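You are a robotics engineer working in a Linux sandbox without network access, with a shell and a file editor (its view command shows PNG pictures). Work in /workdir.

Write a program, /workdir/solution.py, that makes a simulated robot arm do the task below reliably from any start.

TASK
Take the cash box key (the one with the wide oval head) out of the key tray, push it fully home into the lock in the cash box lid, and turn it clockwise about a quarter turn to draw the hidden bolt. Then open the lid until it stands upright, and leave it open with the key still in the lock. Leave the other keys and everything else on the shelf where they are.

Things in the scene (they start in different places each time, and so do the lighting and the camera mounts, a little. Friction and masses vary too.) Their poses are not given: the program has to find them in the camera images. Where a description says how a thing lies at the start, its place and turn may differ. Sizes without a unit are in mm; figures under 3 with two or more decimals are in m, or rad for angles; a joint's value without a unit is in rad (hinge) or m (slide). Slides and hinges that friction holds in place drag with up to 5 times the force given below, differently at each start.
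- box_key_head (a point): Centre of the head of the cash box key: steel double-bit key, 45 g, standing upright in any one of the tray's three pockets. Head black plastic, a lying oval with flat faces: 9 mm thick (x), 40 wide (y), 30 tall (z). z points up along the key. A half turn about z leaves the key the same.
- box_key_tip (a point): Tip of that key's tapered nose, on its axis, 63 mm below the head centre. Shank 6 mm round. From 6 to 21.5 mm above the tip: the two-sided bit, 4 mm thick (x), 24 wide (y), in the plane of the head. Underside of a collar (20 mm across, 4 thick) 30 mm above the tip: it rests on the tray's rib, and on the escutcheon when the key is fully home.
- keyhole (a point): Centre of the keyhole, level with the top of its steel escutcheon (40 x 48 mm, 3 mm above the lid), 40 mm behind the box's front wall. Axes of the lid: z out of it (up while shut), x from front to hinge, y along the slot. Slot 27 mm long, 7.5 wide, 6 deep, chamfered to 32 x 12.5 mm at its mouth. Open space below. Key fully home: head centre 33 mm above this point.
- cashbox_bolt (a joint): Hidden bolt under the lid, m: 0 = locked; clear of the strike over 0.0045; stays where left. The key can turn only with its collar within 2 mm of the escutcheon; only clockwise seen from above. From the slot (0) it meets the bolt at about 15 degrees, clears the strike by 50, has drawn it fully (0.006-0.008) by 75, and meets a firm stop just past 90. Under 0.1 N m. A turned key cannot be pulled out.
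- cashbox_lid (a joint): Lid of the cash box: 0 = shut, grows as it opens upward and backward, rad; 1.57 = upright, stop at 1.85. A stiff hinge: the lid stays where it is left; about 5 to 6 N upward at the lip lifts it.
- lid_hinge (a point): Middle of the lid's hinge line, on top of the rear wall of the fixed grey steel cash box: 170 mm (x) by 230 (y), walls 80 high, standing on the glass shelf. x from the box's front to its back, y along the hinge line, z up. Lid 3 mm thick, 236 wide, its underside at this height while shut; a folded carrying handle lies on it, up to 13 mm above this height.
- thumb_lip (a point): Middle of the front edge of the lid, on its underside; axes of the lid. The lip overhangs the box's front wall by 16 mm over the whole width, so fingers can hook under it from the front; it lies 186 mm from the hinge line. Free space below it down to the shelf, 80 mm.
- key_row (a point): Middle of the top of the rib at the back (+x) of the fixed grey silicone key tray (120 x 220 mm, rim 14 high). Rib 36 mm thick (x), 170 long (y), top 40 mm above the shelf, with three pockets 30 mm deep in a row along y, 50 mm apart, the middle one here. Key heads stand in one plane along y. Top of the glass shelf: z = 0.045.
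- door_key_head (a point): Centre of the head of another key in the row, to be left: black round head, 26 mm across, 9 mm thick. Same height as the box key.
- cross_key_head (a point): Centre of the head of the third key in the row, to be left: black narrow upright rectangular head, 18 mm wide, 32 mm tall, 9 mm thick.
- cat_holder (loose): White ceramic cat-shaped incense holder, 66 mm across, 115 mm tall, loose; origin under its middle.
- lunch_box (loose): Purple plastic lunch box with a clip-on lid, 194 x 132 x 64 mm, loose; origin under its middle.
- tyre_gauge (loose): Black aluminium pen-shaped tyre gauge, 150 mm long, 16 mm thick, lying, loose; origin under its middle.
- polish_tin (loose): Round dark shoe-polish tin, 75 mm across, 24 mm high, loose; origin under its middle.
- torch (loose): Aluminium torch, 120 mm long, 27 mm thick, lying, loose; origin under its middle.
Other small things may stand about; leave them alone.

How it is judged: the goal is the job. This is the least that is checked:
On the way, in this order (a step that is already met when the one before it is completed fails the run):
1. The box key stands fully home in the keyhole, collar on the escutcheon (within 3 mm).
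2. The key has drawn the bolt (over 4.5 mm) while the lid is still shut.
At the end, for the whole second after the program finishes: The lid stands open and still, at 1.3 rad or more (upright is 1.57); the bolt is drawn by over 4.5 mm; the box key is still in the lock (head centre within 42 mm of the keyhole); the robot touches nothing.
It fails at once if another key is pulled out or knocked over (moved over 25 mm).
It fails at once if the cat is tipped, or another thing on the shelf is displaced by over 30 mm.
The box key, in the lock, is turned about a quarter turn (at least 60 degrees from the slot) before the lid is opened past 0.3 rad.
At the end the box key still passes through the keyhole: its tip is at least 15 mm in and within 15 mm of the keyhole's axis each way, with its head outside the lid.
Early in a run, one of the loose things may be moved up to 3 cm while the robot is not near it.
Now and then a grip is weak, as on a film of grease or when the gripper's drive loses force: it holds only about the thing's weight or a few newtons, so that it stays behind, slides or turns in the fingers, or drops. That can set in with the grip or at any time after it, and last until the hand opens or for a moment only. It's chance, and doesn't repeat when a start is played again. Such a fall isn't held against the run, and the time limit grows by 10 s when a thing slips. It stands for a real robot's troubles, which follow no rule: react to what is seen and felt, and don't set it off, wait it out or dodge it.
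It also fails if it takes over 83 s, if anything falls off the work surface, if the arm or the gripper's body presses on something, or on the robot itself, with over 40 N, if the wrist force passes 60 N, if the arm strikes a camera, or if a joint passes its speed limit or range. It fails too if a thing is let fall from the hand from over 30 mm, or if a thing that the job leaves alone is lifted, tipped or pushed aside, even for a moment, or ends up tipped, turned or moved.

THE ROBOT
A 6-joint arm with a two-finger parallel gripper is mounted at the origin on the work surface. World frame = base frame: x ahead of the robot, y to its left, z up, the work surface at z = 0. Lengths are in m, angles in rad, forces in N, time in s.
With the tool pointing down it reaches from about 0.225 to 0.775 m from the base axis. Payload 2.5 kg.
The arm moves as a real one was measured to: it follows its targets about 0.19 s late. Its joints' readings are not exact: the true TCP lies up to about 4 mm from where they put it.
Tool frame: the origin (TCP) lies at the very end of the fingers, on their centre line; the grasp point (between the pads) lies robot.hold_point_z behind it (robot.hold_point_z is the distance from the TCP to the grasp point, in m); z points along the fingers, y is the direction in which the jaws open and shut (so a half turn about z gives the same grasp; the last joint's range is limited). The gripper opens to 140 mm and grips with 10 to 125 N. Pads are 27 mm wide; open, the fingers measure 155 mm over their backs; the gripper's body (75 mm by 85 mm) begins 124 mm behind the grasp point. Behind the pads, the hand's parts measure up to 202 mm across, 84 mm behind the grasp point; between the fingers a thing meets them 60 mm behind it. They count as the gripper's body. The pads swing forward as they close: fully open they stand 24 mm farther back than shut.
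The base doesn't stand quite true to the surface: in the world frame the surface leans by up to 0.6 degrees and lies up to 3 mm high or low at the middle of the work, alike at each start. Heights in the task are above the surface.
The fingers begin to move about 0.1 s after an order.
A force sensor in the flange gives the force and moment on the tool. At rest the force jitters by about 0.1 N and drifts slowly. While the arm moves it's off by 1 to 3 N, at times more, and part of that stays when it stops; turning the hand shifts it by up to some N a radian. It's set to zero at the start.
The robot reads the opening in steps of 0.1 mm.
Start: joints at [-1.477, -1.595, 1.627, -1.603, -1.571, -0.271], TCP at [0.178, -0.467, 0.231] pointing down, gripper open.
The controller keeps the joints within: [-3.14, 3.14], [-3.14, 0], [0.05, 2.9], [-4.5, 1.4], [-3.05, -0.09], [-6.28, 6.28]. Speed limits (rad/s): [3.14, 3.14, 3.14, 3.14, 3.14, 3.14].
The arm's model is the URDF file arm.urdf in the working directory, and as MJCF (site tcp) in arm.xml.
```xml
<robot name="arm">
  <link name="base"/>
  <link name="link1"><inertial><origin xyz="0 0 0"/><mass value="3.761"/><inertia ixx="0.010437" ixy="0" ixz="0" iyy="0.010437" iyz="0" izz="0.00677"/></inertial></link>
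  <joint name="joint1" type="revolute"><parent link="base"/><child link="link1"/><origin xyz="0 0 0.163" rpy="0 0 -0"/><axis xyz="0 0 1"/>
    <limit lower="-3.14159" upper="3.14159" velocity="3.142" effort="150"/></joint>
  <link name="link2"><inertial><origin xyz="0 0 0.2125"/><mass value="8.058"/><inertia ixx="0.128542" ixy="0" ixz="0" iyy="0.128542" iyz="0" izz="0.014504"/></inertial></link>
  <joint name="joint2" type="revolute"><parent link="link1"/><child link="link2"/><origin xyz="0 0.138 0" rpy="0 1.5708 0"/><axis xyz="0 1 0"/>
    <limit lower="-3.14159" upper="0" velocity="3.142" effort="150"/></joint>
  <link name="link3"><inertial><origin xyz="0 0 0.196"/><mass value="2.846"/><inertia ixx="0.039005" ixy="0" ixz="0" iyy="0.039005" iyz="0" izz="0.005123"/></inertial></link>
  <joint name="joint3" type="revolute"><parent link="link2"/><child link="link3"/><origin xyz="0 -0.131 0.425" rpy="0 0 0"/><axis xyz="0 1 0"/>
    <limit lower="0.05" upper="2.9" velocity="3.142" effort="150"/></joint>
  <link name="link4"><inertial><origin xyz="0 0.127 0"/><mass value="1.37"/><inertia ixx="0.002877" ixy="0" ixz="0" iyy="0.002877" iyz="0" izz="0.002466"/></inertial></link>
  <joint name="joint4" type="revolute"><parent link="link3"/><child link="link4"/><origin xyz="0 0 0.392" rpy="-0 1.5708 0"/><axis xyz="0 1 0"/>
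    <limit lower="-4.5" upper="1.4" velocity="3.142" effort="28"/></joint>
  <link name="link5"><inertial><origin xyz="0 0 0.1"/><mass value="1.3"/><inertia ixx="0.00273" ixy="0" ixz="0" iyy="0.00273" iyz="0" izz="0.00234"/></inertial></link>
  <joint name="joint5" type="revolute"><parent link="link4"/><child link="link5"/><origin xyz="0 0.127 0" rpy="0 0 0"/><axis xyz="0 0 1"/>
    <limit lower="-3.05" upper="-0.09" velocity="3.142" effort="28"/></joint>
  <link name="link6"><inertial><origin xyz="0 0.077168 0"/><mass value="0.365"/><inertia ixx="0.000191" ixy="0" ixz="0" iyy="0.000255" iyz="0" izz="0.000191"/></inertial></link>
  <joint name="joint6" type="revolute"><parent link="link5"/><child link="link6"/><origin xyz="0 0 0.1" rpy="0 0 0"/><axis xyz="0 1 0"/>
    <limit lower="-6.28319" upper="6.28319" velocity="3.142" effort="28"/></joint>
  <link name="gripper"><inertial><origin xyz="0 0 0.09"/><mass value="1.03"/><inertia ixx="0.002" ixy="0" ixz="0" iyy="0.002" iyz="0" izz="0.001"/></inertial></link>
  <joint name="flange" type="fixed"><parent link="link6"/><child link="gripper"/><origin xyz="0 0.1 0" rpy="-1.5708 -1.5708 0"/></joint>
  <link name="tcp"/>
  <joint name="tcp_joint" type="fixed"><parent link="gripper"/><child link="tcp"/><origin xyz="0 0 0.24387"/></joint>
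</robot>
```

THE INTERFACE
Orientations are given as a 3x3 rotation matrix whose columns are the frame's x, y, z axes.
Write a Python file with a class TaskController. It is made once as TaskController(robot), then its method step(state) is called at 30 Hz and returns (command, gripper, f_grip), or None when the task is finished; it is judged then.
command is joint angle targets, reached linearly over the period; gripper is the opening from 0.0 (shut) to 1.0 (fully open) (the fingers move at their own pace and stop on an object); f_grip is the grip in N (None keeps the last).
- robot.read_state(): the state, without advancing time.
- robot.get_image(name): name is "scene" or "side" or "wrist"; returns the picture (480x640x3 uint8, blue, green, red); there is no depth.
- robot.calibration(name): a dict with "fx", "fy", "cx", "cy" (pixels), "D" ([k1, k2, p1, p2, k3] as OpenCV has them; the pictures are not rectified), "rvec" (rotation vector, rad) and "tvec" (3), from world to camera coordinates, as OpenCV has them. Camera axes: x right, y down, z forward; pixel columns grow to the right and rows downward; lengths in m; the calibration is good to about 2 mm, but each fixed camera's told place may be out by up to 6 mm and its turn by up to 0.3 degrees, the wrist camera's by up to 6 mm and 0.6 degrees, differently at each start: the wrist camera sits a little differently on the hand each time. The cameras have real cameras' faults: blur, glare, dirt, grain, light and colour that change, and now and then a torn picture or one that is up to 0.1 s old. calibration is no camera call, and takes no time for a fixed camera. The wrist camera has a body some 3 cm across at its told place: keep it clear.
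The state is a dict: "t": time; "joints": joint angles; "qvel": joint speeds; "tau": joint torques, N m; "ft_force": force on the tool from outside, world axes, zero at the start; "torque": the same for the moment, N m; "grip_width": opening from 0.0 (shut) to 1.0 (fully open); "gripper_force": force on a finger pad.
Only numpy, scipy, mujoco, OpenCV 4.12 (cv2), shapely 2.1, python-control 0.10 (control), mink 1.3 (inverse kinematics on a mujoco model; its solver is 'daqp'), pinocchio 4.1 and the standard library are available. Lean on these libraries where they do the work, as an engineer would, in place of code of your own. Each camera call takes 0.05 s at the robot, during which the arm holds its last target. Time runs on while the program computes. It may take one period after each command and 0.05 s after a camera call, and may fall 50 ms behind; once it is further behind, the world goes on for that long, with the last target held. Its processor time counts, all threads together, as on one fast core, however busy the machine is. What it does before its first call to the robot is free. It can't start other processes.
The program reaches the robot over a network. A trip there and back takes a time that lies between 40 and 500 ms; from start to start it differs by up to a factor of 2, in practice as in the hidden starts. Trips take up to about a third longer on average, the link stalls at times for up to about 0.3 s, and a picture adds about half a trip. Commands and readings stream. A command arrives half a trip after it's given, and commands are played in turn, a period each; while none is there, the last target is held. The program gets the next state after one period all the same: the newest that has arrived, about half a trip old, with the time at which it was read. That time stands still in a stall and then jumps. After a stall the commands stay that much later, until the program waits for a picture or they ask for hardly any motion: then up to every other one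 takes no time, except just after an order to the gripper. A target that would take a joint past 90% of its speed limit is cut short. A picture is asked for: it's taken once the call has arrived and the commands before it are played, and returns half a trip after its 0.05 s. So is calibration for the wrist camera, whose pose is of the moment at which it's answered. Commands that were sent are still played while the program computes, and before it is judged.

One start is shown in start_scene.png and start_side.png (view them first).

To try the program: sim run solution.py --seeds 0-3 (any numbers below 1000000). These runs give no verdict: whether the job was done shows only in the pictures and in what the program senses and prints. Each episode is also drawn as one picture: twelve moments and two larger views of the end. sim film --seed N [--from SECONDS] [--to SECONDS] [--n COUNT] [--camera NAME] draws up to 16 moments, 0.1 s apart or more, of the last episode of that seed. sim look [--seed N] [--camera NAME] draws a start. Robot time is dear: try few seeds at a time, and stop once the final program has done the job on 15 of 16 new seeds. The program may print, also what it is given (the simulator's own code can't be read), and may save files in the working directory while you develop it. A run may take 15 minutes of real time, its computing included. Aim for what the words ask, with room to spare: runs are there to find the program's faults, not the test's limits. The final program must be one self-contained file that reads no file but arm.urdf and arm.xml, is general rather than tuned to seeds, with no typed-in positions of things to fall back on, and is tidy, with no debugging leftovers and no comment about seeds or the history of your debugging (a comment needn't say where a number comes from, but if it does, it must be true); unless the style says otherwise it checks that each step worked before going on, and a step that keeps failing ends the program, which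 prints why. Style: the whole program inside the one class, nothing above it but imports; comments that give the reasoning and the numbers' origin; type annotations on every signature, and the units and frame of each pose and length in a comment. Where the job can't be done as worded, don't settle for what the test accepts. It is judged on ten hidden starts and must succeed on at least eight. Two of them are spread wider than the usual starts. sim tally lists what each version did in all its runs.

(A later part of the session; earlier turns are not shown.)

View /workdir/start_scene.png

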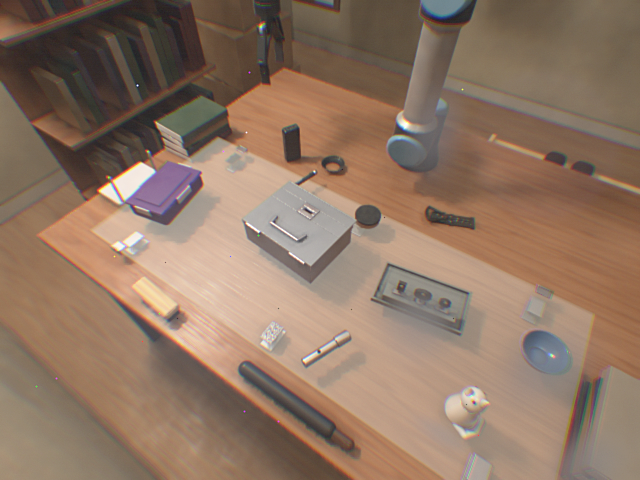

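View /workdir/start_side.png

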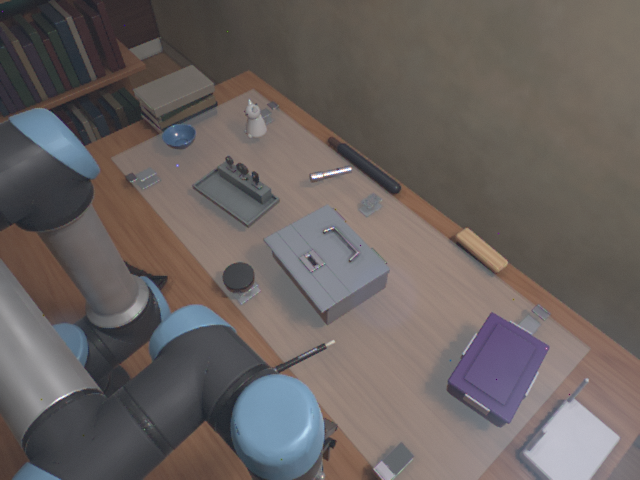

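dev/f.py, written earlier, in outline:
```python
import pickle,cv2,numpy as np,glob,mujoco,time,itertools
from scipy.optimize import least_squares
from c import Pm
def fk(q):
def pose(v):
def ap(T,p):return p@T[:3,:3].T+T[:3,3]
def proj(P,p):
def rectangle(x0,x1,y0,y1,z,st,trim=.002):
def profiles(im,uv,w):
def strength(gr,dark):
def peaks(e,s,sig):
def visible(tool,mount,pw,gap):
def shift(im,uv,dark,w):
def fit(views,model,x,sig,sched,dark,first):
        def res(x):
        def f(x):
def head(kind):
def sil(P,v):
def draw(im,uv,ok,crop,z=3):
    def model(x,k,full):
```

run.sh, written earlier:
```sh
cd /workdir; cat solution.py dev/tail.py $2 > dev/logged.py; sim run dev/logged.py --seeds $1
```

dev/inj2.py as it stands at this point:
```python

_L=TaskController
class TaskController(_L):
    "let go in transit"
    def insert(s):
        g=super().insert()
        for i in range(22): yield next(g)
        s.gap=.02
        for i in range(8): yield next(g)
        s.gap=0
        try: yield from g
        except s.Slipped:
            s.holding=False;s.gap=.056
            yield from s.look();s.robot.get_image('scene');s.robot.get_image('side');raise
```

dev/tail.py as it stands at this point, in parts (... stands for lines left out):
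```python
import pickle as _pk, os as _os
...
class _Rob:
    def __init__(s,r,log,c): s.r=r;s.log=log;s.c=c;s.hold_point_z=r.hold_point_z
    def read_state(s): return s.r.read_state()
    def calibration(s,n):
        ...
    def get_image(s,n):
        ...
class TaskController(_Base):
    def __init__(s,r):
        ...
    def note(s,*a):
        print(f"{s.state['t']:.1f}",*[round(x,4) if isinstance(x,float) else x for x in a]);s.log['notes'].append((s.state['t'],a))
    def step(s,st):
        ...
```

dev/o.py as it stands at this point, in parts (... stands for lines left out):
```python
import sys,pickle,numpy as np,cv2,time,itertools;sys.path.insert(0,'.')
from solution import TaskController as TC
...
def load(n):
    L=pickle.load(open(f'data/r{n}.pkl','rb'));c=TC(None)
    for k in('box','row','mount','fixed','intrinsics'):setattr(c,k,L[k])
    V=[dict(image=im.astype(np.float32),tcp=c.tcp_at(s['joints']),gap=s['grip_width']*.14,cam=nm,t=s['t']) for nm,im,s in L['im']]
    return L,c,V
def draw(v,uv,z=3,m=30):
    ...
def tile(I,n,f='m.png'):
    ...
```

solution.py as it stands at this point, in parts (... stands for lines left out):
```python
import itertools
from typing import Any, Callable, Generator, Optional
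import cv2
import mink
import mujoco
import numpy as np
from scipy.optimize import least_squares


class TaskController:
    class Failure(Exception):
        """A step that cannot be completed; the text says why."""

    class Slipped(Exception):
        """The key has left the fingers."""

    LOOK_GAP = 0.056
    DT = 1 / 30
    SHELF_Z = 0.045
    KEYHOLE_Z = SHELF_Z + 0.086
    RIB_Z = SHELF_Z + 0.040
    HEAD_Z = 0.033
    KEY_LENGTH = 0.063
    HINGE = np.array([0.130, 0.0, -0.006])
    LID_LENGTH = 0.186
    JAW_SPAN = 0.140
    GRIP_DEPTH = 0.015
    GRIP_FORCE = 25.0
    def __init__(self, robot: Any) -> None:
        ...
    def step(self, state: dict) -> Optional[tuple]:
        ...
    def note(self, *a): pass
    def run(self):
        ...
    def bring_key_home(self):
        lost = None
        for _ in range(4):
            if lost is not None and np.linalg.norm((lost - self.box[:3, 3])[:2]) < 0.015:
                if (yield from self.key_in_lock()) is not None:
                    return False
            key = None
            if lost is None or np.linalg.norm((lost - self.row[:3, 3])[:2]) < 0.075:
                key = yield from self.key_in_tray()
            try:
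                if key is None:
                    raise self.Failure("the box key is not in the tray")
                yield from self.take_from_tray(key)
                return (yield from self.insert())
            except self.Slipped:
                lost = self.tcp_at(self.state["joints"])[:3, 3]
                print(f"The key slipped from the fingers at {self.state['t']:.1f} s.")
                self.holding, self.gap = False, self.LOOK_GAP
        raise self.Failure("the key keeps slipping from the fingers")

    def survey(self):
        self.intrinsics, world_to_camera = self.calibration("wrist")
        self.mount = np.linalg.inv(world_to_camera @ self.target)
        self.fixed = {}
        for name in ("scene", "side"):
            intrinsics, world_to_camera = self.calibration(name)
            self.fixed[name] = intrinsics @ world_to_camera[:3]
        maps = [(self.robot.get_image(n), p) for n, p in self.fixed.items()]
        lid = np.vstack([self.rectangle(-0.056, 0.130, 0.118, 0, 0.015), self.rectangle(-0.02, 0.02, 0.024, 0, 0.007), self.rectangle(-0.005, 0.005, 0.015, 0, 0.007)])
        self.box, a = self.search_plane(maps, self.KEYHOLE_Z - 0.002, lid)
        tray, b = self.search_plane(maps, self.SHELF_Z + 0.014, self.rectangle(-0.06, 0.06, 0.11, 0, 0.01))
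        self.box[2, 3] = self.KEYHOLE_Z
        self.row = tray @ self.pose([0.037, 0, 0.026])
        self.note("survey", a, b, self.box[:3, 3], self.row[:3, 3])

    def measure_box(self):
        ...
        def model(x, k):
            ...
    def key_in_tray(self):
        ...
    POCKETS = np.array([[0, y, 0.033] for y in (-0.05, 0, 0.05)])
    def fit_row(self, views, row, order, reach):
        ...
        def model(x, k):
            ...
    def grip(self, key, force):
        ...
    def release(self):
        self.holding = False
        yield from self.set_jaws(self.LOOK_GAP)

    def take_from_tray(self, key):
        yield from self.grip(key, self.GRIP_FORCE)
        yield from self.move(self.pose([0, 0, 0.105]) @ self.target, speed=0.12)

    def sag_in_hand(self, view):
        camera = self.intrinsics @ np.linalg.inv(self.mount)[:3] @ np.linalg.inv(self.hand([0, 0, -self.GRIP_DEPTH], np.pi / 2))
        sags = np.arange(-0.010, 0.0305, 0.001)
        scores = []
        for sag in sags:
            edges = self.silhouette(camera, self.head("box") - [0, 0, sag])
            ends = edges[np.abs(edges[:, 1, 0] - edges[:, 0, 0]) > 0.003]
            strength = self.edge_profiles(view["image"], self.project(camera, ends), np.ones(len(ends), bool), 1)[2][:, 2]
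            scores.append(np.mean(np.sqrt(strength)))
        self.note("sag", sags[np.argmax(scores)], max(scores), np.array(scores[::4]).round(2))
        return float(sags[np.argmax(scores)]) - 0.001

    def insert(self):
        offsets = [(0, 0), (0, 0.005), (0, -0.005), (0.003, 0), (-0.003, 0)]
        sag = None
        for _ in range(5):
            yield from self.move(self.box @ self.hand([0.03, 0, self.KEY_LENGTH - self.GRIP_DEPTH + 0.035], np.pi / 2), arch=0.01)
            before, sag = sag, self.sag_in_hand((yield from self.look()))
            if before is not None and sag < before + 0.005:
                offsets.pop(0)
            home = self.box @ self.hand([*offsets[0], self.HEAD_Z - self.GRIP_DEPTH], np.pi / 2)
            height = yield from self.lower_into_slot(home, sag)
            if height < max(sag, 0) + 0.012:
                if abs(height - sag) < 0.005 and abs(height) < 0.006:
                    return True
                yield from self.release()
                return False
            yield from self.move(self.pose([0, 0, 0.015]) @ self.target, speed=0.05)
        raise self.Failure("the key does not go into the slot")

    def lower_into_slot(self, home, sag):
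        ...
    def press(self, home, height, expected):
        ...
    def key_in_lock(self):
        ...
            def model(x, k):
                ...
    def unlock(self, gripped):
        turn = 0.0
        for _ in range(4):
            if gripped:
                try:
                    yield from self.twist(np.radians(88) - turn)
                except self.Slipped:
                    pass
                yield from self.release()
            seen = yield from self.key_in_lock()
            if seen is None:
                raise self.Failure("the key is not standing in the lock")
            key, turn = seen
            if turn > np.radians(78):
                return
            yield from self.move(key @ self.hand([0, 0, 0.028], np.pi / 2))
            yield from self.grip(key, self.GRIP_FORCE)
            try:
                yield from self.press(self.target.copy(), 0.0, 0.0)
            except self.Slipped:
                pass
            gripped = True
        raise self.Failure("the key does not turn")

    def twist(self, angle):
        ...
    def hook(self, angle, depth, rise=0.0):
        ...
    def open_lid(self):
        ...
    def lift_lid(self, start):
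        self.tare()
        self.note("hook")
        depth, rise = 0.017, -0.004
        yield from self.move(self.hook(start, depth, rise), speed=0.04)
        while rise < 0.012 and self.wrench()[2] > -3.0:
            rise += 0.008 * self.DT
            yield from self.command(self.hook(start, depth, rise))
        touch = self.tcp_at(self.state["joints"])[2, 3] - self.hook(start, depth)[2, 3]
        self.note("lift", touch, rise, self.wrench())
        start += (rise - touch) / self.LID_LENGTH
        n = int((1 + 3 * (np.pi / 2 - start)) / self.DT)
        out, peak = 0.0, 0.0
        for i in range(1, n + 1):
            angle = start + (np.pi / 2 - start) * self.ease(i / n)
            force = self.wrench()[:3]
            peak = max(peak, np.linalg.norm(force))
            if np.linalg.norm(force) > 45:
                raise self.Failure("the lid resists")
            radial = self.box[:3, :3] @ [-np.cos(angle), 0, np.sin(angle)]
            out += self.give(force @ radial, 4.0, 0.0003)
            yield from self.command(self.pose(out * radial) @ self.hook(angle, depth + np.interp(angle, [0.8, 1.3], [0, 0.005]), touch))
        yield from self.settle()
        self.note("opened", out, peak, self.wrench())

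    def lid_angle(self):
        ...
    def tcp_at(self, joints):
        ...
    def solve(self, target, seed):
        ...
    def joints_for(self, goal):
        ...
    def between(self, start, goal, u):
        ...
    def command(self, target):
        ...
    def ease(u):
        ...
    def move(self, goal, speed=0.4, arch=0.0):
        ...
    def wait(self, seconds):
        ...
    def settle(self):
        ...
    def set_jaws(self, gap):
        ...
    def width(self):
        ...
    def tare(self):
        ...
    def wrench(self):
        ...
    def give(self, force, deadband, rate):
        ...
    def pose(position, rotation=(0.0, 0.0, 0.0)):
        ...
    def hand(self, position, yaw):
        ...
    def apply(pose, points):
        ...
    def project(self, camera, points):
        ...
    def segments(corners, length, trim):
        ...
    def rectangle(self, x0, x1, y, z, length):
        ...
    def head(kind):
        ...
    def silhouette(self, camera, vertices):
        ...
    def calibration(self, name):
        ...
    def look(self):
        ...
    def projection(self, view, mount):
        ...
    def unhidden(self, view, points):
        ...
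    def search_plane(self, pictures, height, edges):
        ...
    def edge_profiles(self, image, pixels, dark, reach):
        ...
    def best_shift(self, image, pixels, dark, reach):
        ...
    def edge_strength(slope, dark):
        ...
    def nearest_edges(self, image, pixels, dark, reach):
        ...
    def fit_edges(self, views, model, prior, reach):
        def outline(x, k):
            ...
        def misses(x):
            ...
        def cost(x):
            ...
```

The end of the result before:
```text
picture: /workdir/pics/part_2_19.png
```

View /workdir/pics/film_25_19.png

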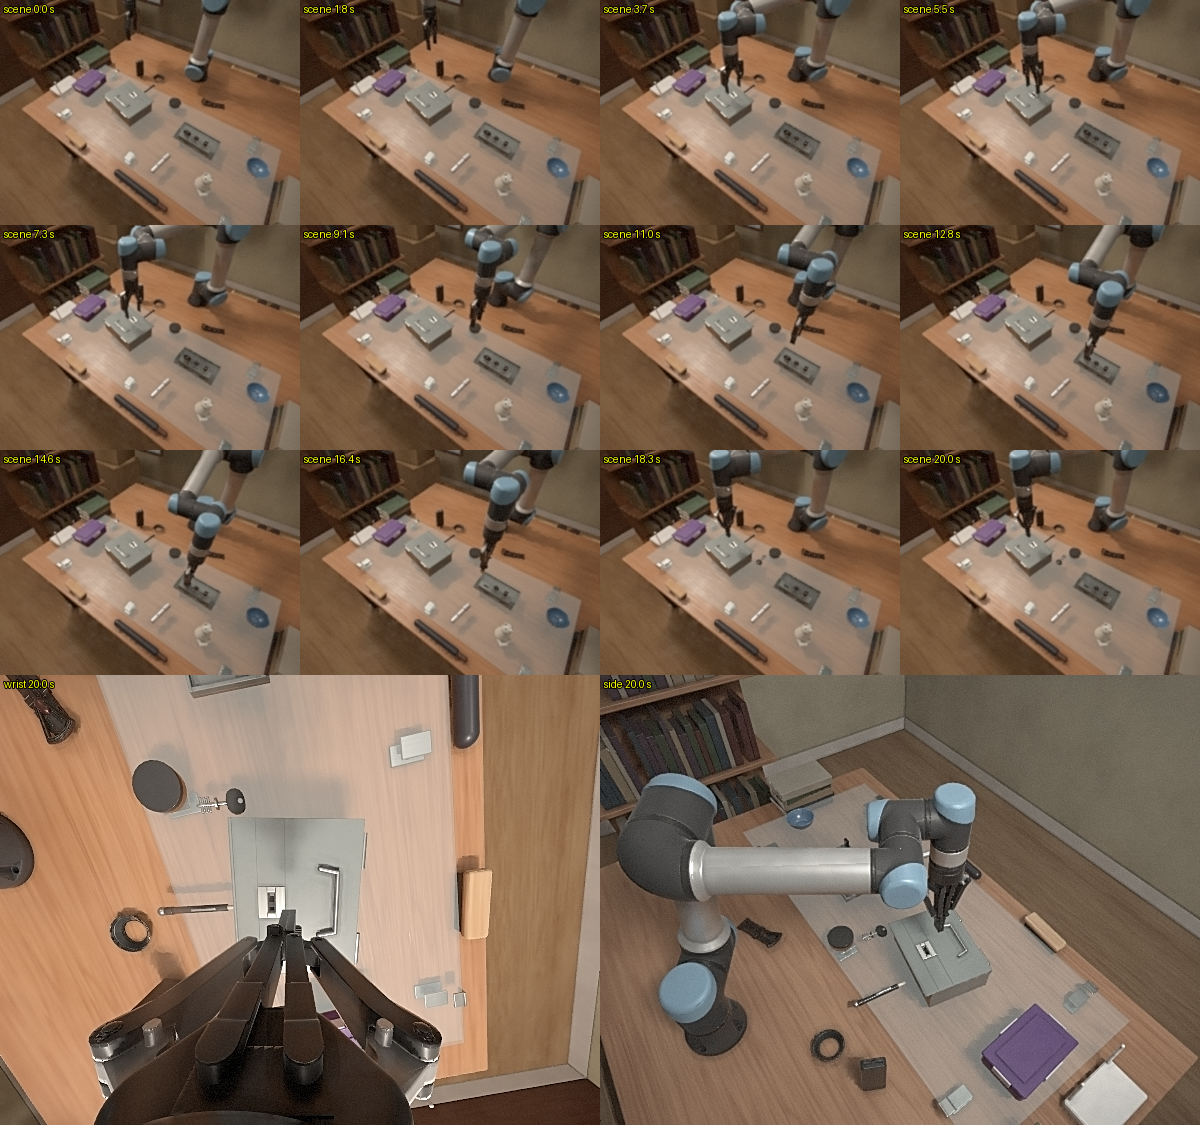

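```bash
cd /workdir; python - <<'E'
s=open('solution.py').read()
a=s.index('    def hook(')
s=s[:a]+'''    def lying(self, position, heading):
        return self.pose(position, [0, 0, heading]) @ self.pose([0, 0, 0], [0, -np.pi / 2, 0])

    def key_edges(self, camera):
        ring = np.exp(2j * np.pi * np.arange(16) / 16)
        def cylinder(radius, top, bottom):
            return np.vstack([np.c_[radius * ring.real, radius * ring.imag, np.full(16, z)] for z in (top, bottom)])
        bit = np.array(list(itertools.product((-0.002, 0.002), (-0.012, 0.012), (-0.0415, -0.057))))
        head = self.silhouette(camera, self.head("box"))
        shank = np.vstack([self.silhouette(camera, cylinder(0.003, top, bottom)) for top, bottom in ((-0.017, -0.028), (-0.034, -0.041))])
        shank = shank[np.abs(shank[:, 1, 2] - shank[:, 0, 2]) > 0.002]
        steel = np.vstack([self.silhouette(camera, cylinder(0.010, -0.029, -0.033)), self.silhouette(camera, bit)])
        steel = steel[np.abs(steel.mean(1)[:, 1]) > 0.004]
        edges = np.vstack([head, shank, steel])
        return edges, np.arange(len(edges)) < len(head)

    def on_lid(self, point):
        x, y, _ = self.apply(np.linalg.inv(self.box), point)
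        return -0.056 < x < 0.130 and abs(y) < 0.118

    def spot_lying_key(self, view, near):
        camera = self.projection(view, self.mount)
        best = (0.0, None)
        cell, reach = 0.0015, 130
        size = 2 * reach + 101
        for lid in (False, True):
            height = self.box[2, 3] + (0.004 if lid else -0.079)
            origin = np.array([near[0], near[1], height]) - cell * (size // 2) * np.array([1, 1, 0])
            plane = np.array([[cell, 0, origin[0]], [0, cell, origin[1]], [0, 0, height], [0, 0, 1]])
            top = cv2.warpPerspective(view["image"].mean(2), camera @ plane, (size, size), flags=cv2.INTER_LINEAR | cv2.WARP_INVERSE_MAP)
            top = np.log(cv2.GaussianBlur(top, (0, 0), 0.8) + 8)
            def at(offset):
                u, v = np.rint(offset / cell).astype(int) + 50
                return top[v:v + 2 * reach + 1, u:u + 2 * reach + 1]
            ring = self.head("box")[:24, 1:]
            for heading in np.radians(np.arange(0, 180, 15)):
                turn = self.pose([0, 0, 0], [0, 0, heading])[:2, :2]
                contrast = [np.clip(at(turn @ (p + n)[::-1]) - at(turn @ (p - n)[::-1]), -0.2, 0.35) for p, n in zip(ring, 0.003 * ring / np.linalg.norm(ring, axis=1)[:, None])]
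                _, peak, _, place = cv2.minMaxLoc(np.mean(contrast, 0) / 0.35)
                centre = origin + [cell * (place[0] + 50), cell * (place[1] + 50), 0]
                if peak > best[0] and self.on_lid(centre) == lid:
                    best = (peak, centre, heading)
        self.note("spot", *best)
        return best

'''+s[a:]
open('solution.py','w').write(s)
E
cat > dev/inj2.py <<'E'

_L=TaskController
class TaskController(_L):
    "let go in transit"
    def insert(s):
        g=super().insert()
        k=int(np.abs(s.log['cal']['scene']['tvec']).sum()*1e6)%3
        for i in range((22,4,42)[k]): yield next(g)
        s.gap=.012;s.holding=False
        for i in range(6): yield next(g)
        lost=s.target[:3,3].copy();s.gap=.056
        yield from s.move(s.hand([lost[0]-.1,lost[1],.25],0))
        v=yield from s.look()
        sc,c,h=s.spot_lying_key(v,lost)
        for d in(-.08,.08):
            yield from s.move(s.hand([c[0]-.06,c[1]+d,.17],0));yield from s.look()
        s.log['spot']=(c,h)
        raise s.Failure('x')
E
bash dev/run.sh 20-23 dev/inj2.py | grep -e seed -e spot -e log -e Error
```

```text
seed 20: ran (23.26 s, 0.6 s of it while the program computed)
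    18.5 spot 0.8784 [ 0.3515 -0.1676  0.0522] 2.8798
    log 79186
seed 21: ran (22.37 s, 0.61 s of it while the program computed)
    17.7 spot 1.0 [0.4942 0.0625 0.052 ] 1.309
    log 60282
seed 22: ran (22.71 s, 0.59 s of it while the program computed)
    18.2 spot 0.7661 [0.5001 0.205  0.0494] 1.8326
    log 52920
seed 23: ran (31.24 s, 0.81 s of it while the program computed)
    26.1 spot 0.7246 [0.385  0.2446 0.0539] 1.309
    log 01878
seed 20 drawn, picture: /workdir/pics/film_29_20.png
seed 21 drawn, picture: /workdir/pics/film_29_21.png
seed 22 drawn, picture: /workdir/pics/film_29_22.png
seed 23 drawn, picture: /workdir/pics/film_29_23.png
```

```bash
cd /workdir; cat > dev/o3.py <<'E'
from o import *
I=[]
for n in('79186','60282','52920','01878'):
    L,c,V=load(n);p,h=L['spot']
    if n=='01878':[print(round(t,1),a) for t,a in L['notes']]
    I.append(V[-3]['image'].astype(np.uint8))
    for v in V[-2:]:
        u=c.project(c.projection(v,c.mount),p);I.append(cv2.resize(cv2.convertScaleAbs(cv2.getRectSubPix(v['image'],(120,120),tuple(map(float,u))),alpha=1.4),None,fx=4,fy=4,interpolation=cv2.INTER_CUBIC))
tile(I,3)
E
python dev/o3.py
```

View /workdir/m.png

```text
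0.0 ('survey', 0.5862355024918265, 0.6874488942763385, array([ 0.53, -0.19,  0.13]), array([0.61, 0.22, 0.09]))
8.5 ('box', array([  3.76,   3.05,   1.93,  -2.08,   1.78, -26.21,  -0.3 ,  -3.87,   0.39,  -1.7 ,  -2.49,  -1.51]), [np.float64(1.0), np.float64(1.0), np.float64(0.97)])
11.3 ('rowx', array([  6.76,  -2.97,  -1.79, -13.91,  -0.39,  -0.72,   0.63,   0.05,  -0.02,   0.32]))
11.3 ('row1', ('box', 'cross', 'door'), 0.7089180469512939, 0.42614898681640623, array([0.58, 0.17, 0.12]), np.float64(1.0))
13.4 ('rowx', array([ -2.71,   0.05,   4.39, -12.21,   0.28,   0.19,  -0.13,  -0.02,  -0.14,  -0.13]))
13.4 ('row2', array([0.58, 0.17, 0.12]), np.float64(0.8571428571428571))
15.6 ('closed', 0.008946, 1.1431581247597933, array([ 0.18,  0.29,  0.18, -0.02, -0.03, -0.01]))
18.4 ('rowx', array([ 2.48,  0.03, -3.88, 10.44, -0.02, -0.59,  0.51, -0.04, -0.14,  0.34]))
18.4 ('row1', ('box', 'cross', 'door'), 0.7249813079833984, 0.4255671501159668, array([0.58, 0.17, 0.12]), np.float64(1.0))
20.3 ('rowx', array([-2.26,  0.17,  3.86, -6.63,  0.42,  0.02, -0.32, -0.2 , -0.23, -0.03]))
20.3 ('row2', array([0.58, 0.17, 0.12]), np.float64(0.8571428571428571))
22.4 ('closed', 0.007952, 26.74179509282112, array([ 0.1 ,  0.06,  0.91,  0.01, -0.03, -0.01]))
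26.1 ('spot', 0.724551260471344, array([0.38, 0.24, 0.05]), np.float64(1.3089969389957472))
```

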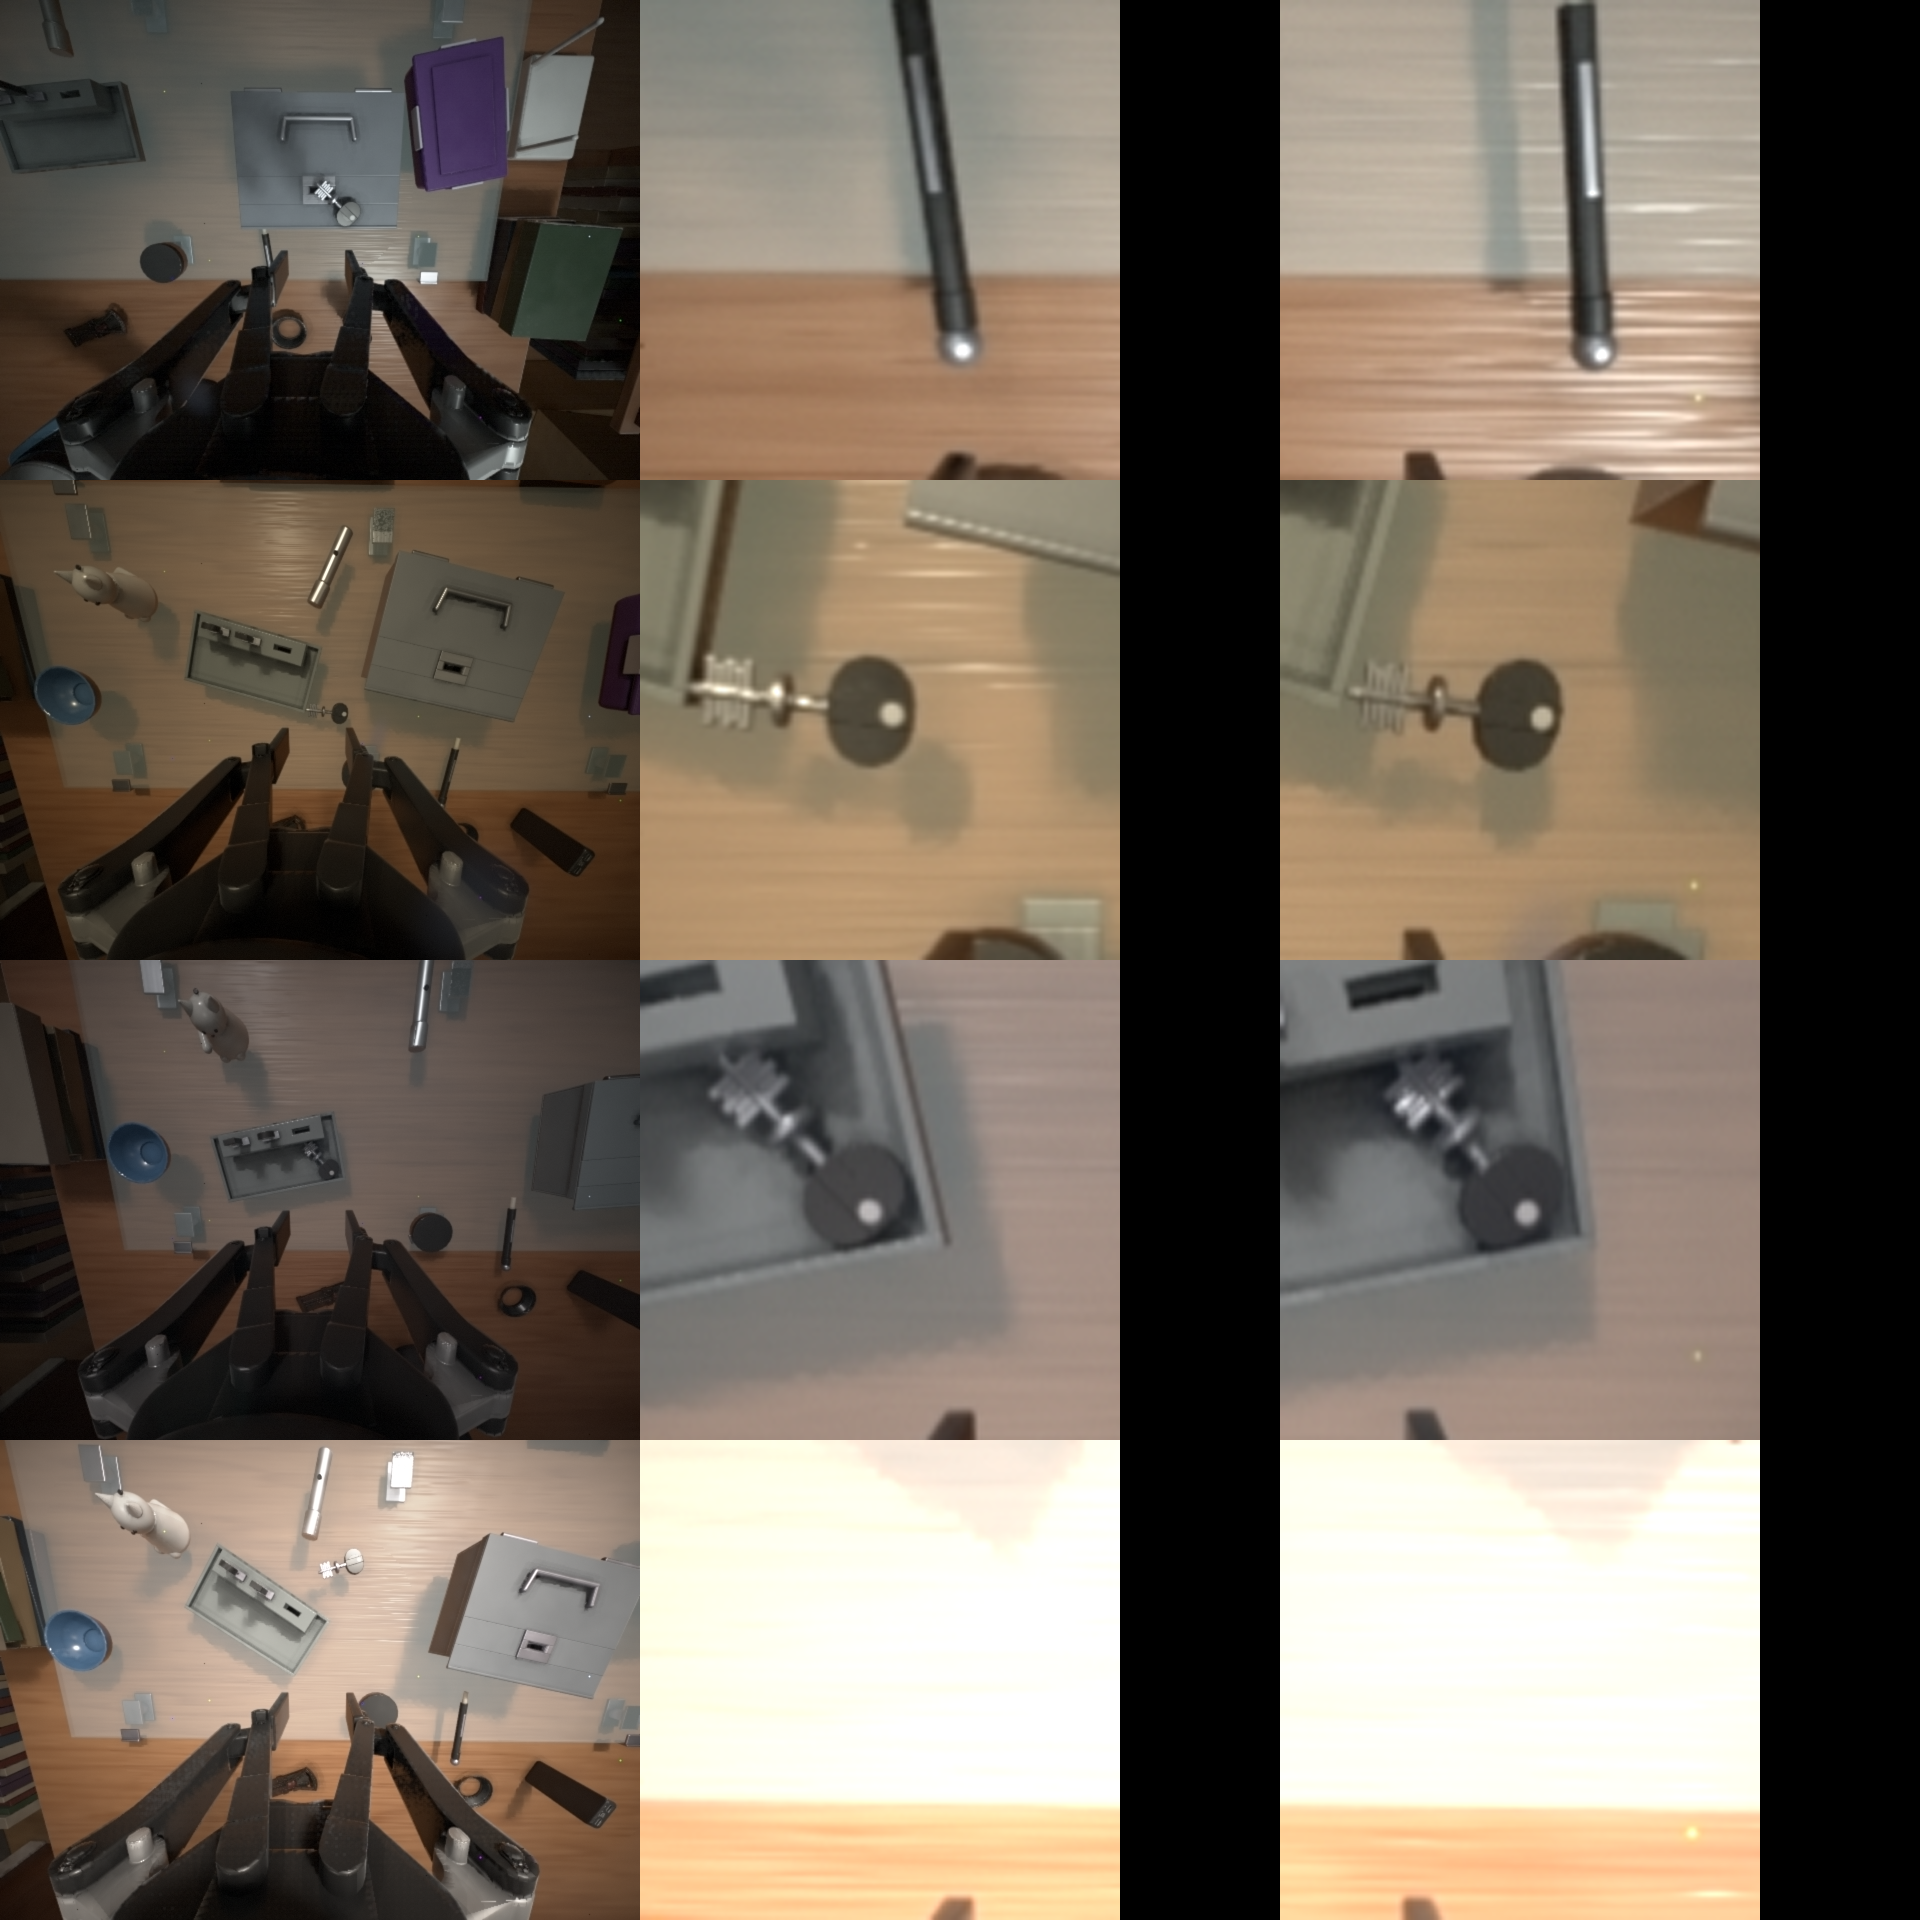

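```bash
cd /workdir; cp solution.py dev/v1.py; cat > solution.py <<'E'
import itertools
from typing import Any, Callable, Generator, Optional, Sequence

import cv2
import mink
import mujoco
import numpy as np
import shapely
from scipy.optimize import least_squares


class TaskController:
    """Unlocks the cash box with its key and opens the lid.

    The fixed cameras place box and tray to about 1 cm. The wrist camera, calibrated on the lid,
    refines that to about 1 mm close to where the fingers will work, so that the errors of the
    joint readings cancel. Contact is made slowly under force feedback. Each step is a generator
    that yields once per control period.

    Lengths are in m, angles in rad, forces in N, times in s, picture positions in pixels. A pose
    is a 4x4 matrix, in the world frame unless its comment names another. The other frames:
      box:  origin at the keyhole, x towards the hinge, y along the slot, z up; stays put when
            the lid opens.
      row:  origin at the middle of the rib's top, y along the pockets, z up.
      key:  origin at the head's centre, x through the head's faces, z from tip to head.
      tool: origin at the TCP, z along the fingers, y along the jaws' travel; the camera is at +x.
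    "Edges" are short straight pieces of an outline: an array (piece, end, xyz). A "camera" is a
    3x4 projection matrix. A "view" is a wrist picture with the TCP pose and jaw gap it was taken at.
    """

    class Failure(Exception):
        """A step cannot be completed; the text says why."""

    class Slipped(Exception):
        """The key has left the fingers."""

    # Sizes from the task description.
    DT = 1 / 30
    JAW_SPAN = 0.140  # m between the pads, fully open
    PAD_HALF = 0.0135  # m, half a pad's width along tool x
    SHELF_Z = 0.045  # m, world
    KEYHOLE_HEIGHT = 0.086  # m above the shelf: wall 80, lid 3, escutcheon 3 mm
    LID = (-0.056, 0.130, 0.118)  # m, box frame: x of the lip, x of the hinge, half width
    HINGE = np.array([0.130, 0.0, -0.006])  # m, box frame
    LID_LENGTH = 0.186  # m from hinge to lip
    HEAD_Z = 0.033  # m from the collar's underside up to the head's centre
    KEY_LENGTH = 0.063  # m from the tip up to the head's centre
    POCKETS = np.array([[0.0, -0.05, HEAD_Z], [0.0, 0.0, HEAD_Z], [0.0, 0.05, HEAD_Z]])  # heads, m, row frame
    RIB_X = 0.037  # m from the tray's centre to the rib's, along row x; measured in the pictures

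    GRIP_DEPTH = 0.015  # m of fingertip below the head's centre: the pads cover the whole head
    LOOK_GAP = 0.056  # m between the pads: clears the 40 mm head at any turn, and shows it
    CARRY_FORCE = 25.0  # N: a blocked key slides in the pads rather than overloading the wrist
    TURN_FORCE = 60.0  # N: three times what the stiffest bolt (0.5 N m over a 27 mm pad) needs
    LYING_HEIGHT = 0.006  # m of a lying key's head centre above the ground; the collar props it up

    def __init__(self, robot: Any) -> None:
        self.robot = robot
        model = mujoco.MjModel.from_xml_path("arm.xml")
        self.arm = mink.Configuration(model)
        self.tcp_task = mink.FrameTask("tcp", "site", position_cost=1.0, orientation_cost=1.0)
        self.limits = [mink.ConfigurationLimit(model)]
        self.state: dict = {}
        self.joints = np.zeros(6)  # commanded, rad
        self.target = np.eye(4)  # commanded TCP pose
        self.gap = 0.077  # commanded, m; wide enough to show the escutcheon between the fingers
        self.grip_force = self.CARRY_FORCE
        self.holding = False
        self.bias = np.zeros(6)  # force (N) and moment (N m) read without contact, world axes
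        self.intrinsics = np.eye(3)  # of the wrist camera, pixels
        self.mount = np.eye(4)  # pose of the wrist camera, tool frame
        self.box = np.eye(4)  # pose of the box frame
        self.row = np.eye(4)  # pose of the row frame
        self.job = self.run()

    def step(self, state: dict) -> Optional[tuple[np.ndarray, float, float]]:
        self.state = state
        try:
            next(self.job)
        except StopIteration:
            return None
        except self.Failure as reason:
            print(f"Stopped at {self.state['t']:.1f} s: {reason}.")
            return None
        return self.joints.copy(), self.gap / self.JAW_SPAN, self.grip_force

    def run(self) -> Generator:
        self.joints = np.array(self.state["joints"])
        self.target = self.tcp()
        self.survey()
        yield from self.measure_box()
        standing = yield from self.bring_key_home()
        yield from self.unlock(standing)
        yield from self.open_lid()
        print(f"Done at {self.state['t']:.1f} s: the key is turned in the lock and the lid is upright.")

    # ------------------------------------------------------------------ finding things

    def survey(self) -> None:
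        """Places box and tray roughly, from the fixed cameras."""
        # The arm is at rest, so the told camera pose and the joint readings belong together.
        self.intrinsics, world_to_camera = self.calibration("wrist")
        self.mount = np.linalg.inv(world_to_camera @ self.target)
        cameras = {}
        for name in ("scene", "side"):
            intrinsics, world_to_camera = self.calibration(name)
            cameras[name] = intrinsics @ world_to_camera[:3]
        lid = np.vstack([self.rectangle(*self.LID, 0, 0.015),
                         self.rectangle(-0.020, 0.020, 0.024, 0, 0.007),  # escutcheon
                         self.rectangle(-0.005, 0.005, 0.015, 0, 0.007)])  # slot, halfway down its chamfer
        rim = self.rectangle(-0.060, 0.060, 0.110, 0, 0.010)
        # All that the arm reaches ahead of it (m, world), with the fronts facing it to within 60 degrees.
        area, yaws = (0.15, 0.87, -0.6, 0.6), np.radians(np.arange(-60, 61, 2))
        keyhole_z = self.SHELF_Z + self.KEYHOLE_HEIGHT

        def off_box(points: np.ndarray) -> np.ndarray:
            return ~self.on_lid(points)

        pictures = []
        for _ in range(3):
            pictures += [(self.robot.get_image(name), camera) for name, camera in cameras.items()]
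            self.box, box_score = self.search_plane(pictures, area, keyhole_z - 0.002, 0.003, lid, yaws)
            tray, tray_score = self.search_plane(pictures, area, self.SHELF_Z + 0.014, 0.003, rim, yaws, off_box)
            # True matches were seen to score 0.5 and more.
            if box_score > 0.36 and tray_score > 0.42:
                self.box[2, 3] = keyhole_z
                self.row = tray @ self.pose([self.RIB_X, 0, 0.026])  # the rib stands 26 mm above the rim
                return
        raise self.Failure("the fixed cameras do not show the cash box and the key tray")

    def measure_box(self) -> Generator:
        """Fits the box's pose and the wrist camera's mount together.

        The hand turns on the spot over the keyhole. An error of the mount turns with it and an
        error of the box does not, which tells the two apart.
        """
        outline = self.rectangle(*self.LID, -0.003, 0.020)
        x, y, _ = outline.mean(1).T
        # The beaded lip and the hinge barrels show double edges and are left out.
        edges = np.vstack([outline[(x > -0.05) & ((x < 0.129) | (np.abs(y) < 0.04))],
                           self.rectangle(-0.020, 0.020, 0.024, 0, 0.008)])

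        def model(change: np.ndarray, view: int) -> tuple:
            return (self.mount @ self.pose(change[6:9], change[9:]), self.box @ self.pose(change[:3], change[3:6]),
                    edges, np.zeros(len(edges), bool))

        # Expected errors (m, rad) of the survey, of the surface's lean and of the told mount.
        spread = np.array([0.01, 0.01, 0.005, 0.006, 0.006, 0.03] + [0.004] * 3 + [0.006] * 3)
        yaws = [-np.pi / 2, 0.0, np.pi / 2]
        views: list[dict] = [{}, {}, {}]
        wanted = [0, 1, 2]
        yield from self.move(self.box @ self.hand([0, 0, 0.035], yaws[0]), arch=0.04)
        for _ in range(3):
            for i in wanted:
                yield from self.move(self.box @ self.hand([0, 0, 0.035], yaws[i]))
                views[i] = yield from self.look()
            change, matched = self.fit_edges(views, model, spread, 26)
            wanted = [i for i in range(3) if np.nanmean(matched[i]) < 0.65]
            if not wanted:
                self.mount, self.box = model(change, 0)[:2]
                self.row[2, 3] += change[2]  # both stand on the same shelf
                return
        raise self.Failure("the lid does not match the wrist pictures")

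    def key_in_tray(self) -> Generator[None, None, Optional[np.ndarray]]:
        """Returns the pose of the box key if it stands in a pocket."""
        self.gap = self.LOOK_GAP
        yield from self.rise_to(self.row[2, 3] + 0.065)
        for stand_off in (0.15, 0.12):  # m before the row: from here the heads show their faces
            yield from self.move(self.row @ self.hand([-stand_off, -0.08, 0.09], np.pi / 2), arch=0.02)
            slanted = yield from self.look()
            camera = self.projection(slanted, self.mount) @ self.row
            scores = {}
            for order in itertools.permutations(("box", "door", "cross")):
                edges = np.vstack([self.silhouette(camera, self.head(kind) + centre)
                                   for kind, centre in zip(order, self.POCKETS)])
                scores[order] = self.best_shift(slanted["image"], self.project(camera, edges),
                                                np.ones(len(edges), bool), 26)[1]
            order = max(scores, key=scores.get)
            rival = max(score for other, score in scores.items() if other.index("box") != order.index("box"))
            row, key, share = self.fit_row([slanted], self.row, order, 26)
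            if scores[order] < 1.15 * rival or share < 0.55:
                continue
            # A second view, from just above the head, fixes the height and the side the jaws centre on.
            yield from self.move(key @ self.hand([0, 0, 0.028], np.pi / 2), arch=0.01)
            row, key, share = self.fit_row([slanted, (yield from self.look())], row, order, 5)
            if share > 0.4:
                self.row = row
                return key
        return None

    def fit_row(self, views: list[dict], row: np.ndarray, order: tuple[str, ...],
                reach: int) -> tuple[np.ndarray, np.ndarray, float]:
        """Returns the poses of row and box key, and the share of that key's outline that matched."""
        rib = self.rectangle(-0.018, 0.018, 0.085, 0, 0.012)
        heads = [[self.silhouette(self.projection(view, self.mount) @ row, self.head(kind) + centre)
                  for kind, centre in zip(order, self.POCKETS)] for view in views]

        def model(change: np.ndarray, view: int) -> tuple:
            play = np.c_[change[4:].reshape(3, 2), np.zeros(3)]  # of each key in its pocket, m, row frame
            edges = np.vstack([rib] + [head + shift for head, shift in zip(heads[view], play)])
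            return self.mount, row @ self.pose(change[:3], [0, 0, change[3]]), edges, np.arange(len(edges)) >= len(rib)

        change, matched = self.fit_edges(views, model, np.array([0.01, 0.01, 0.003, 0.03] + [0.0005] * 6), reach)
        fitted, pocket = model(change, 0)[1], order.index("box")
        share = min(np.nanmean(np.split(flags[len(rib):], np.cumsum([len(head) for head in outlines]))[pocket])
                    for flags, outlines in zip(matched, heads))
        return fitted, fitted @ self.pose(self.POCKETS[pocket] + [*change[4:].reshape(3, 2)[pocket], 0]), float(share)

    def key_in_lock(self) -> Generator[None, None, Optional[np.ndarray]]:
        """Returns the pose of the key if it stands in the lock, however far turned."""
        self.gap = self.LOOK_GAP
        height = self.HEAD_Z + 0.030  # m, box frame: the fingertips clear the head by 15 mm
        yield from self.rise_to(self.box[2, 3] + height)
        for shift in (0.0, 0.03):  # m, box x: the second try meets other shadows and reflections
            # Seen from the hinge's side, the head does not overlap the dark slot.
            station = self.box @ self.hand([shift, 0, height], 0)
            if shift or np.abs(station - self.target).max() > 0.1:
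                yield from self.move(station)
            view = yield from self.look()
            tries = []
            for turn in np.radians(np.arange(-10, 101, 5)):
                frame = self.box @ self.pose([0, 0, self.HEAD_Z], [0, 0, -turn])
                camera = self.projection(view, self.mount) @ frame
                outline = self.silhouette(camera, self.head("box"))
                _, score = self.best_shift(view["image"], self.project(camera, outline), np.ones(len(outline), bool), 3)
                tries.append((score, frame, outline))
            score, key, edges = tries[int(np.argmax([each[0] for each in tries]))]

            def model(change: np.ndarray, view: int) -> tuple:
                return self.mount, key @ self.pose([*change[:2], 0], [0, 0, change[2]]), edges, np.ones(len(edges), bool)

            change, matched = self.fit_edges([view], model, np.array([0.002, 0.002, 0.05]), 3)
            if score > 0.28 and np.nanmean(matched[0]) > 0.6:
                return model(change, 0)[1]
        return None

    def sag_in_hand(self, view: dict) -> float:
        """Returns how far the key hangs below its place in the pads (m, along tool z).

        The camera sees the two ends of the head, which move by 0.25 and 0.4 pixels per mm.
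        """
        key_in_tool = np.linalg.inv(self.hand([0, 0, -self.GRIP_DEPTH], np.pi / 2))
        camera = self.intrinsics @ np.linalg.inv(self.mount)[:3] @ key_in_tool
        sags, scores = np.arange(-0.010, 0.0305, 0.001), []  # beyond 30 mm the head has left the pads
        for sag in sags:
            edges = self.silhouette(camera, self.head("box") - [0, 0, sag])
            ends = edges[np.abs(edges[:, 1, 0] - edges[:, 0, 0]) > 0.003]
            _, offsets, strength = self.edge_profiles(view["image"], self.project(camera, ends),
                                                      np.ones(len(ends), bool), 1)
            scores.append(np.sqrt(strength[:, offsets == 0]).mean())
        # Measured against the height at which the collar lands, this reads about 1 mm too much.
        return float(sags[np.argmax(scores)]) - 0.001

    def lid_angle(self) -> Generator[None, None, float]:
        """Returns the lid's angle (rad) as the wrist camera sees it from the front."""
        view = yield from self.look()
        camera = self.projection(view, self.mount) @ self.box
        outline = self.rectangle(-self.LID_LENGTH, 0, self.LID[2], 0.0015, 0.020)  # m, from the hinge
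        outline = outline[outline.mean(1)[:, 0] < -0.04]  # near the hinge, all angles look alike
        angles, scores = np.arange(0, 1.86, 0.03), []
        for angle in angles:
            edges = self.apply(self.pose(self.HINGE, [0, angle, 0]), outline)
            edges = edges[self.unhidden(view, self.apply(self.box, edges.mean(1)))]
            _, score = self.best_shift(view["image"], self.project(camera, edges), np.zeros(len(edges), bool), 3)
            scores.append(score * len(edges))
        return float(angles[np.argmax(scores)])

    # ------------------------------------------------------------------ the key

    def bring_key_home(self) -> Generator[None, None, Optional[np.ndarray]]:
        """Gets the key into the lock. Returns None if it is still well gripped there, else its pose."""
        key = yield from self.key_in_tray()
        if key is None:
            raise self.Failure("the box key is not to be seen in the tray")
        pocket = left_at = key[:3, 3]  # m, world
        for _ in range(4):
            try:
                if key is None:
                    yield from self.recover_fallen_key(left_at)
                else:
                    yield from self.grip_head(key)
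                    # Straight up, until the tip clears the other keys' heads by 25 mm.
                    yield from self.move(self.pose([0, 0, 0.105]) @ self.target, speed=0.12)
                    if (yield from self.insert()):
                        return None
            except self.Slipped:
                print(f"The key slipped from the fingers at {self.state['t']:.1f} s.")
            # A key let go over a slot may well be standing in it.
            left_at, key = self.tcp()[:3, 3], None
            if np.linalg.norm((left_at - self.box[:3, 3])[:2]) < 0.02:
                standing = yield from self.key_in_lock()
                if standing is not None:
                    return standing
            elif np.linalg.norm((left_at - pocket)[:2]) < 0.02:
                key = yield from self.key_in_tray()
        raise self.Failure("the key keeps slipping from the fingers")

    def grip_head(self, key: np.ndarray) -> Generator:
        """Grips the flat faces of a standing key (its pose), from just above it."""
        self.gap = 0.030
        yield from self.move(key @ self.hand([0, 0, -self.GRIP_DEPTH], np.pi / 2), speed=0.08)
        yield from self.settle()
        yield from self.close_jaws(self.CARRY_FORCE)

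    def insert(self) -> Generator[None, None, bool]:
        """Lowers the held key into the slot. True: it is home and still well gripped. False: it was let go."""
        # Aims (m, box x and y), a chamfer's reach apart. Along the slot comes first, since a key
        # can only lean that way between the pads.
        aims = [(0, 0), (0, 0.005), (0, -0.005), (0.003, 0), (-0.003, 0)]
        sag = np.inf
        for attempt in range(len(aims)):
            # Beside the escutcheon, the plain lid sets off the head; the tip is 35 mm above it.
            hover = self.box @ self.hand([0.03, 0, self.KEY_LENGTH - self.GRIP_DEPTH + 0.035], np.pi / 2)
            yield from self.move(hover, arch=0.01)
            before, sag = sag, self.sag_in_hand((yield from self.look()))
            if attempt and sag < before + 0.005:  # no new sag explains the miss, so the aim was off
                aims.pop(0)
            home = self.box @ self.hand([*aims[0], self.HEAD_Z - self.GRIP_DEPTH], np.pi / 2)
            height = yield from self.lower_into_slot(home, sag)
            if abs(height - sag) < 0.005 and abs(height) < 0.006:
                return True
            # A bit that misses the slot stops the key 21 mm short or more; one that is in holds the key up.
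            if height < max(sag, 0) + 0.012:
                yield from self.release()
                return False
            yield from self.move(self.pose([0, 0, 0.015]) @ self.target, speed=0.05)
        raise self.Failure("the key does not go into the slot")

    def lower_into_slot(self, home: np.ndarray, sag: float) -> Generator[None, None, float]:
        """Comes down on `home`, the TCP pose with the key home. Returns the height above it (m) at contact."""
        up = self.box[:3, 2]
        start = self.KEY_LENGTH - self.HEAD_Z + 0.005 + max(sag, 0)  # m: the tip 5 mm above the mouth
        yield from self.move(self.pose(0.065 * up) @ home)
        yield from self.move(self.pose(start * up) @ home, speed=0.1)
        yield from self.settle()
        return (yield from self.press(home, start, sag))

    def press(self, goal: np.ndarray, height: float, expected: float) -> Generator[None, None, float]:
        """Descends from `height` above the TCP pose `goal` until 4 N is felt, giving way sideways.

        Returns the height reached; contact is `expected` at a height too (all m, along box z).
        Contact was measured at about 10 N/mm and is felt some 0.4 s late, so the last 3 mm go at
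        3 mm/s, and the command never runs more than 4 mm ahead of the arm.
        """
        self.tare()
        up, aside, reached = self.box[:3, 2], np.zeros(3), height
        deadline = self.state["t"] + 15.0
        while height > -0.009 and self.wrench()[2] < 4.0:
            if self.state["t"] > deadline:
                raise self.Failure("the arm does not follow downwards")
            if reached - height < 0.004:
                height -= (0.003 if height < 0.003 or abs(height - expected) < 0.003 else 0.009) * self.DT
            aside[:2] += self.give(self.wrench()[:2], 1.5, 0.0005)
            yield from self.command(self.pose(aside + height * up) @ goal)
            reached = float((self.tcp()[:3, 3] - goal[:3, 3]) @ up)
        return reached

    def unlock(self, standing: Optional[np.ndarray]) -> Generator:
        """Turns the key a quarter turn. `standing` is its pose, or None if it is already gripped."""
        turn = 0.0  # rad, clockwise from the slot
        for _ in range(4):
            if standing is not None:
                turn = -self.heading(np.linalg.inv(self.box) @ standing)
                if turn > np.radians(78):  # the bolt is fully drawn by 75 degrees
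                    return
            try:
                if standing is not None:
                    yield from self.move(standing @ self.hand([0, 0, 0.028], np.pi / 2))
                    yield from self.grip_head(standing)
                    yield from self.press(self.target, 0.0, 0.0)
                yield from self.twist(np.radians(88) - turn)  # just short of the stop
            except self.Slipped:
                print(f"The key slipped from the fingers at {self.state['t']:.1f} s.")
            yield from self.release()
            standing = yield from self.key_in_lock()
            if standing is None:
                raise self.Failure("the key is not to be seen in the lock")
        raise self.Failure("the key does not turn")

    def twist(self, angle: float) -> Generator:
        """Turns the hand clockwise by `angle` (rad), keeping 5 N on the collar and giving way sideways."""
        self.grip_force = self.TURN_FORCE
        start, aside = self.target, np.zeros(3)
        steps = int((0.7 + 1.2 * angle) / self.DT)
        for i in range(1, steps + 12):  # the 12 periods more let the arm catch up
            if abs(self.wrench()[5]) > 1.2:  # N m, over twice the stiffest bolt: the stop, or a jam
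                break
            aside += self.give(self.wrench()[:3] - [0, 0, 5], 2.5, 0.0002)
            turned = self.pose([0, 0, 0], [0, 0, angle * self.ease(min(i / steps, 1))])
            yield from self.command(self.pose(aside) @ start @ turned)

    # ------------------------------------------------------------------ a fallen key

    def recover_fallen_key(self, near: np.ndarray) -> Generator:
        """Stands a key that fell near a point (m, world) in the lock, and lets go of it.

        The hand cannot lie level, so the quarter turn from lying to standing is shared: it grips
        the head's ends leaning 60 degrees one way, and inserts leaning about 30 the other way.
        Only the lid has room for that, so the key is first moved there with the hand upright.
        """
        key = yield from self.find_lying_key(near)
        # Pose of the key on the free patch between handle, escutcheon and the lid's +y side.
        patch = self.box @ self.lying([0.035, 0.085, self.LYING_HEIGHT - 0.003], -np.pi / 2)
        if np.linalg.norm(key[:3, 3] - patch[:3, 3]) > 0.015 or key[:3, 2] @ patch[:3, 2] < 0.9:
            yield from self.move_lying_key(key, patch)
            key = yield from self.find_lying_key(patch[:3, 3], 0.05)
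        ground = self.pose([*key[:2, 3], self.box[2, 3] - 0.003], [0, 0, self.tip_heading(key)])
        # The pads' lower corners go to the lid 2 mm ahead of the head's centre.
        grasp = ground @ self.pose([0.002, 0, 0], [0, -np.pi / 3, 0]) @ self.hand([self.PAD_HALF, 0, 0], 0)
        yield from self.grip_lying(grasp, self.LOOK_GAP)
        held = np.linalg.inv(self.tcp()) @ key  # pose of the key, tool frame
        held[1, 3] = 0.0  # the jaws have centred it
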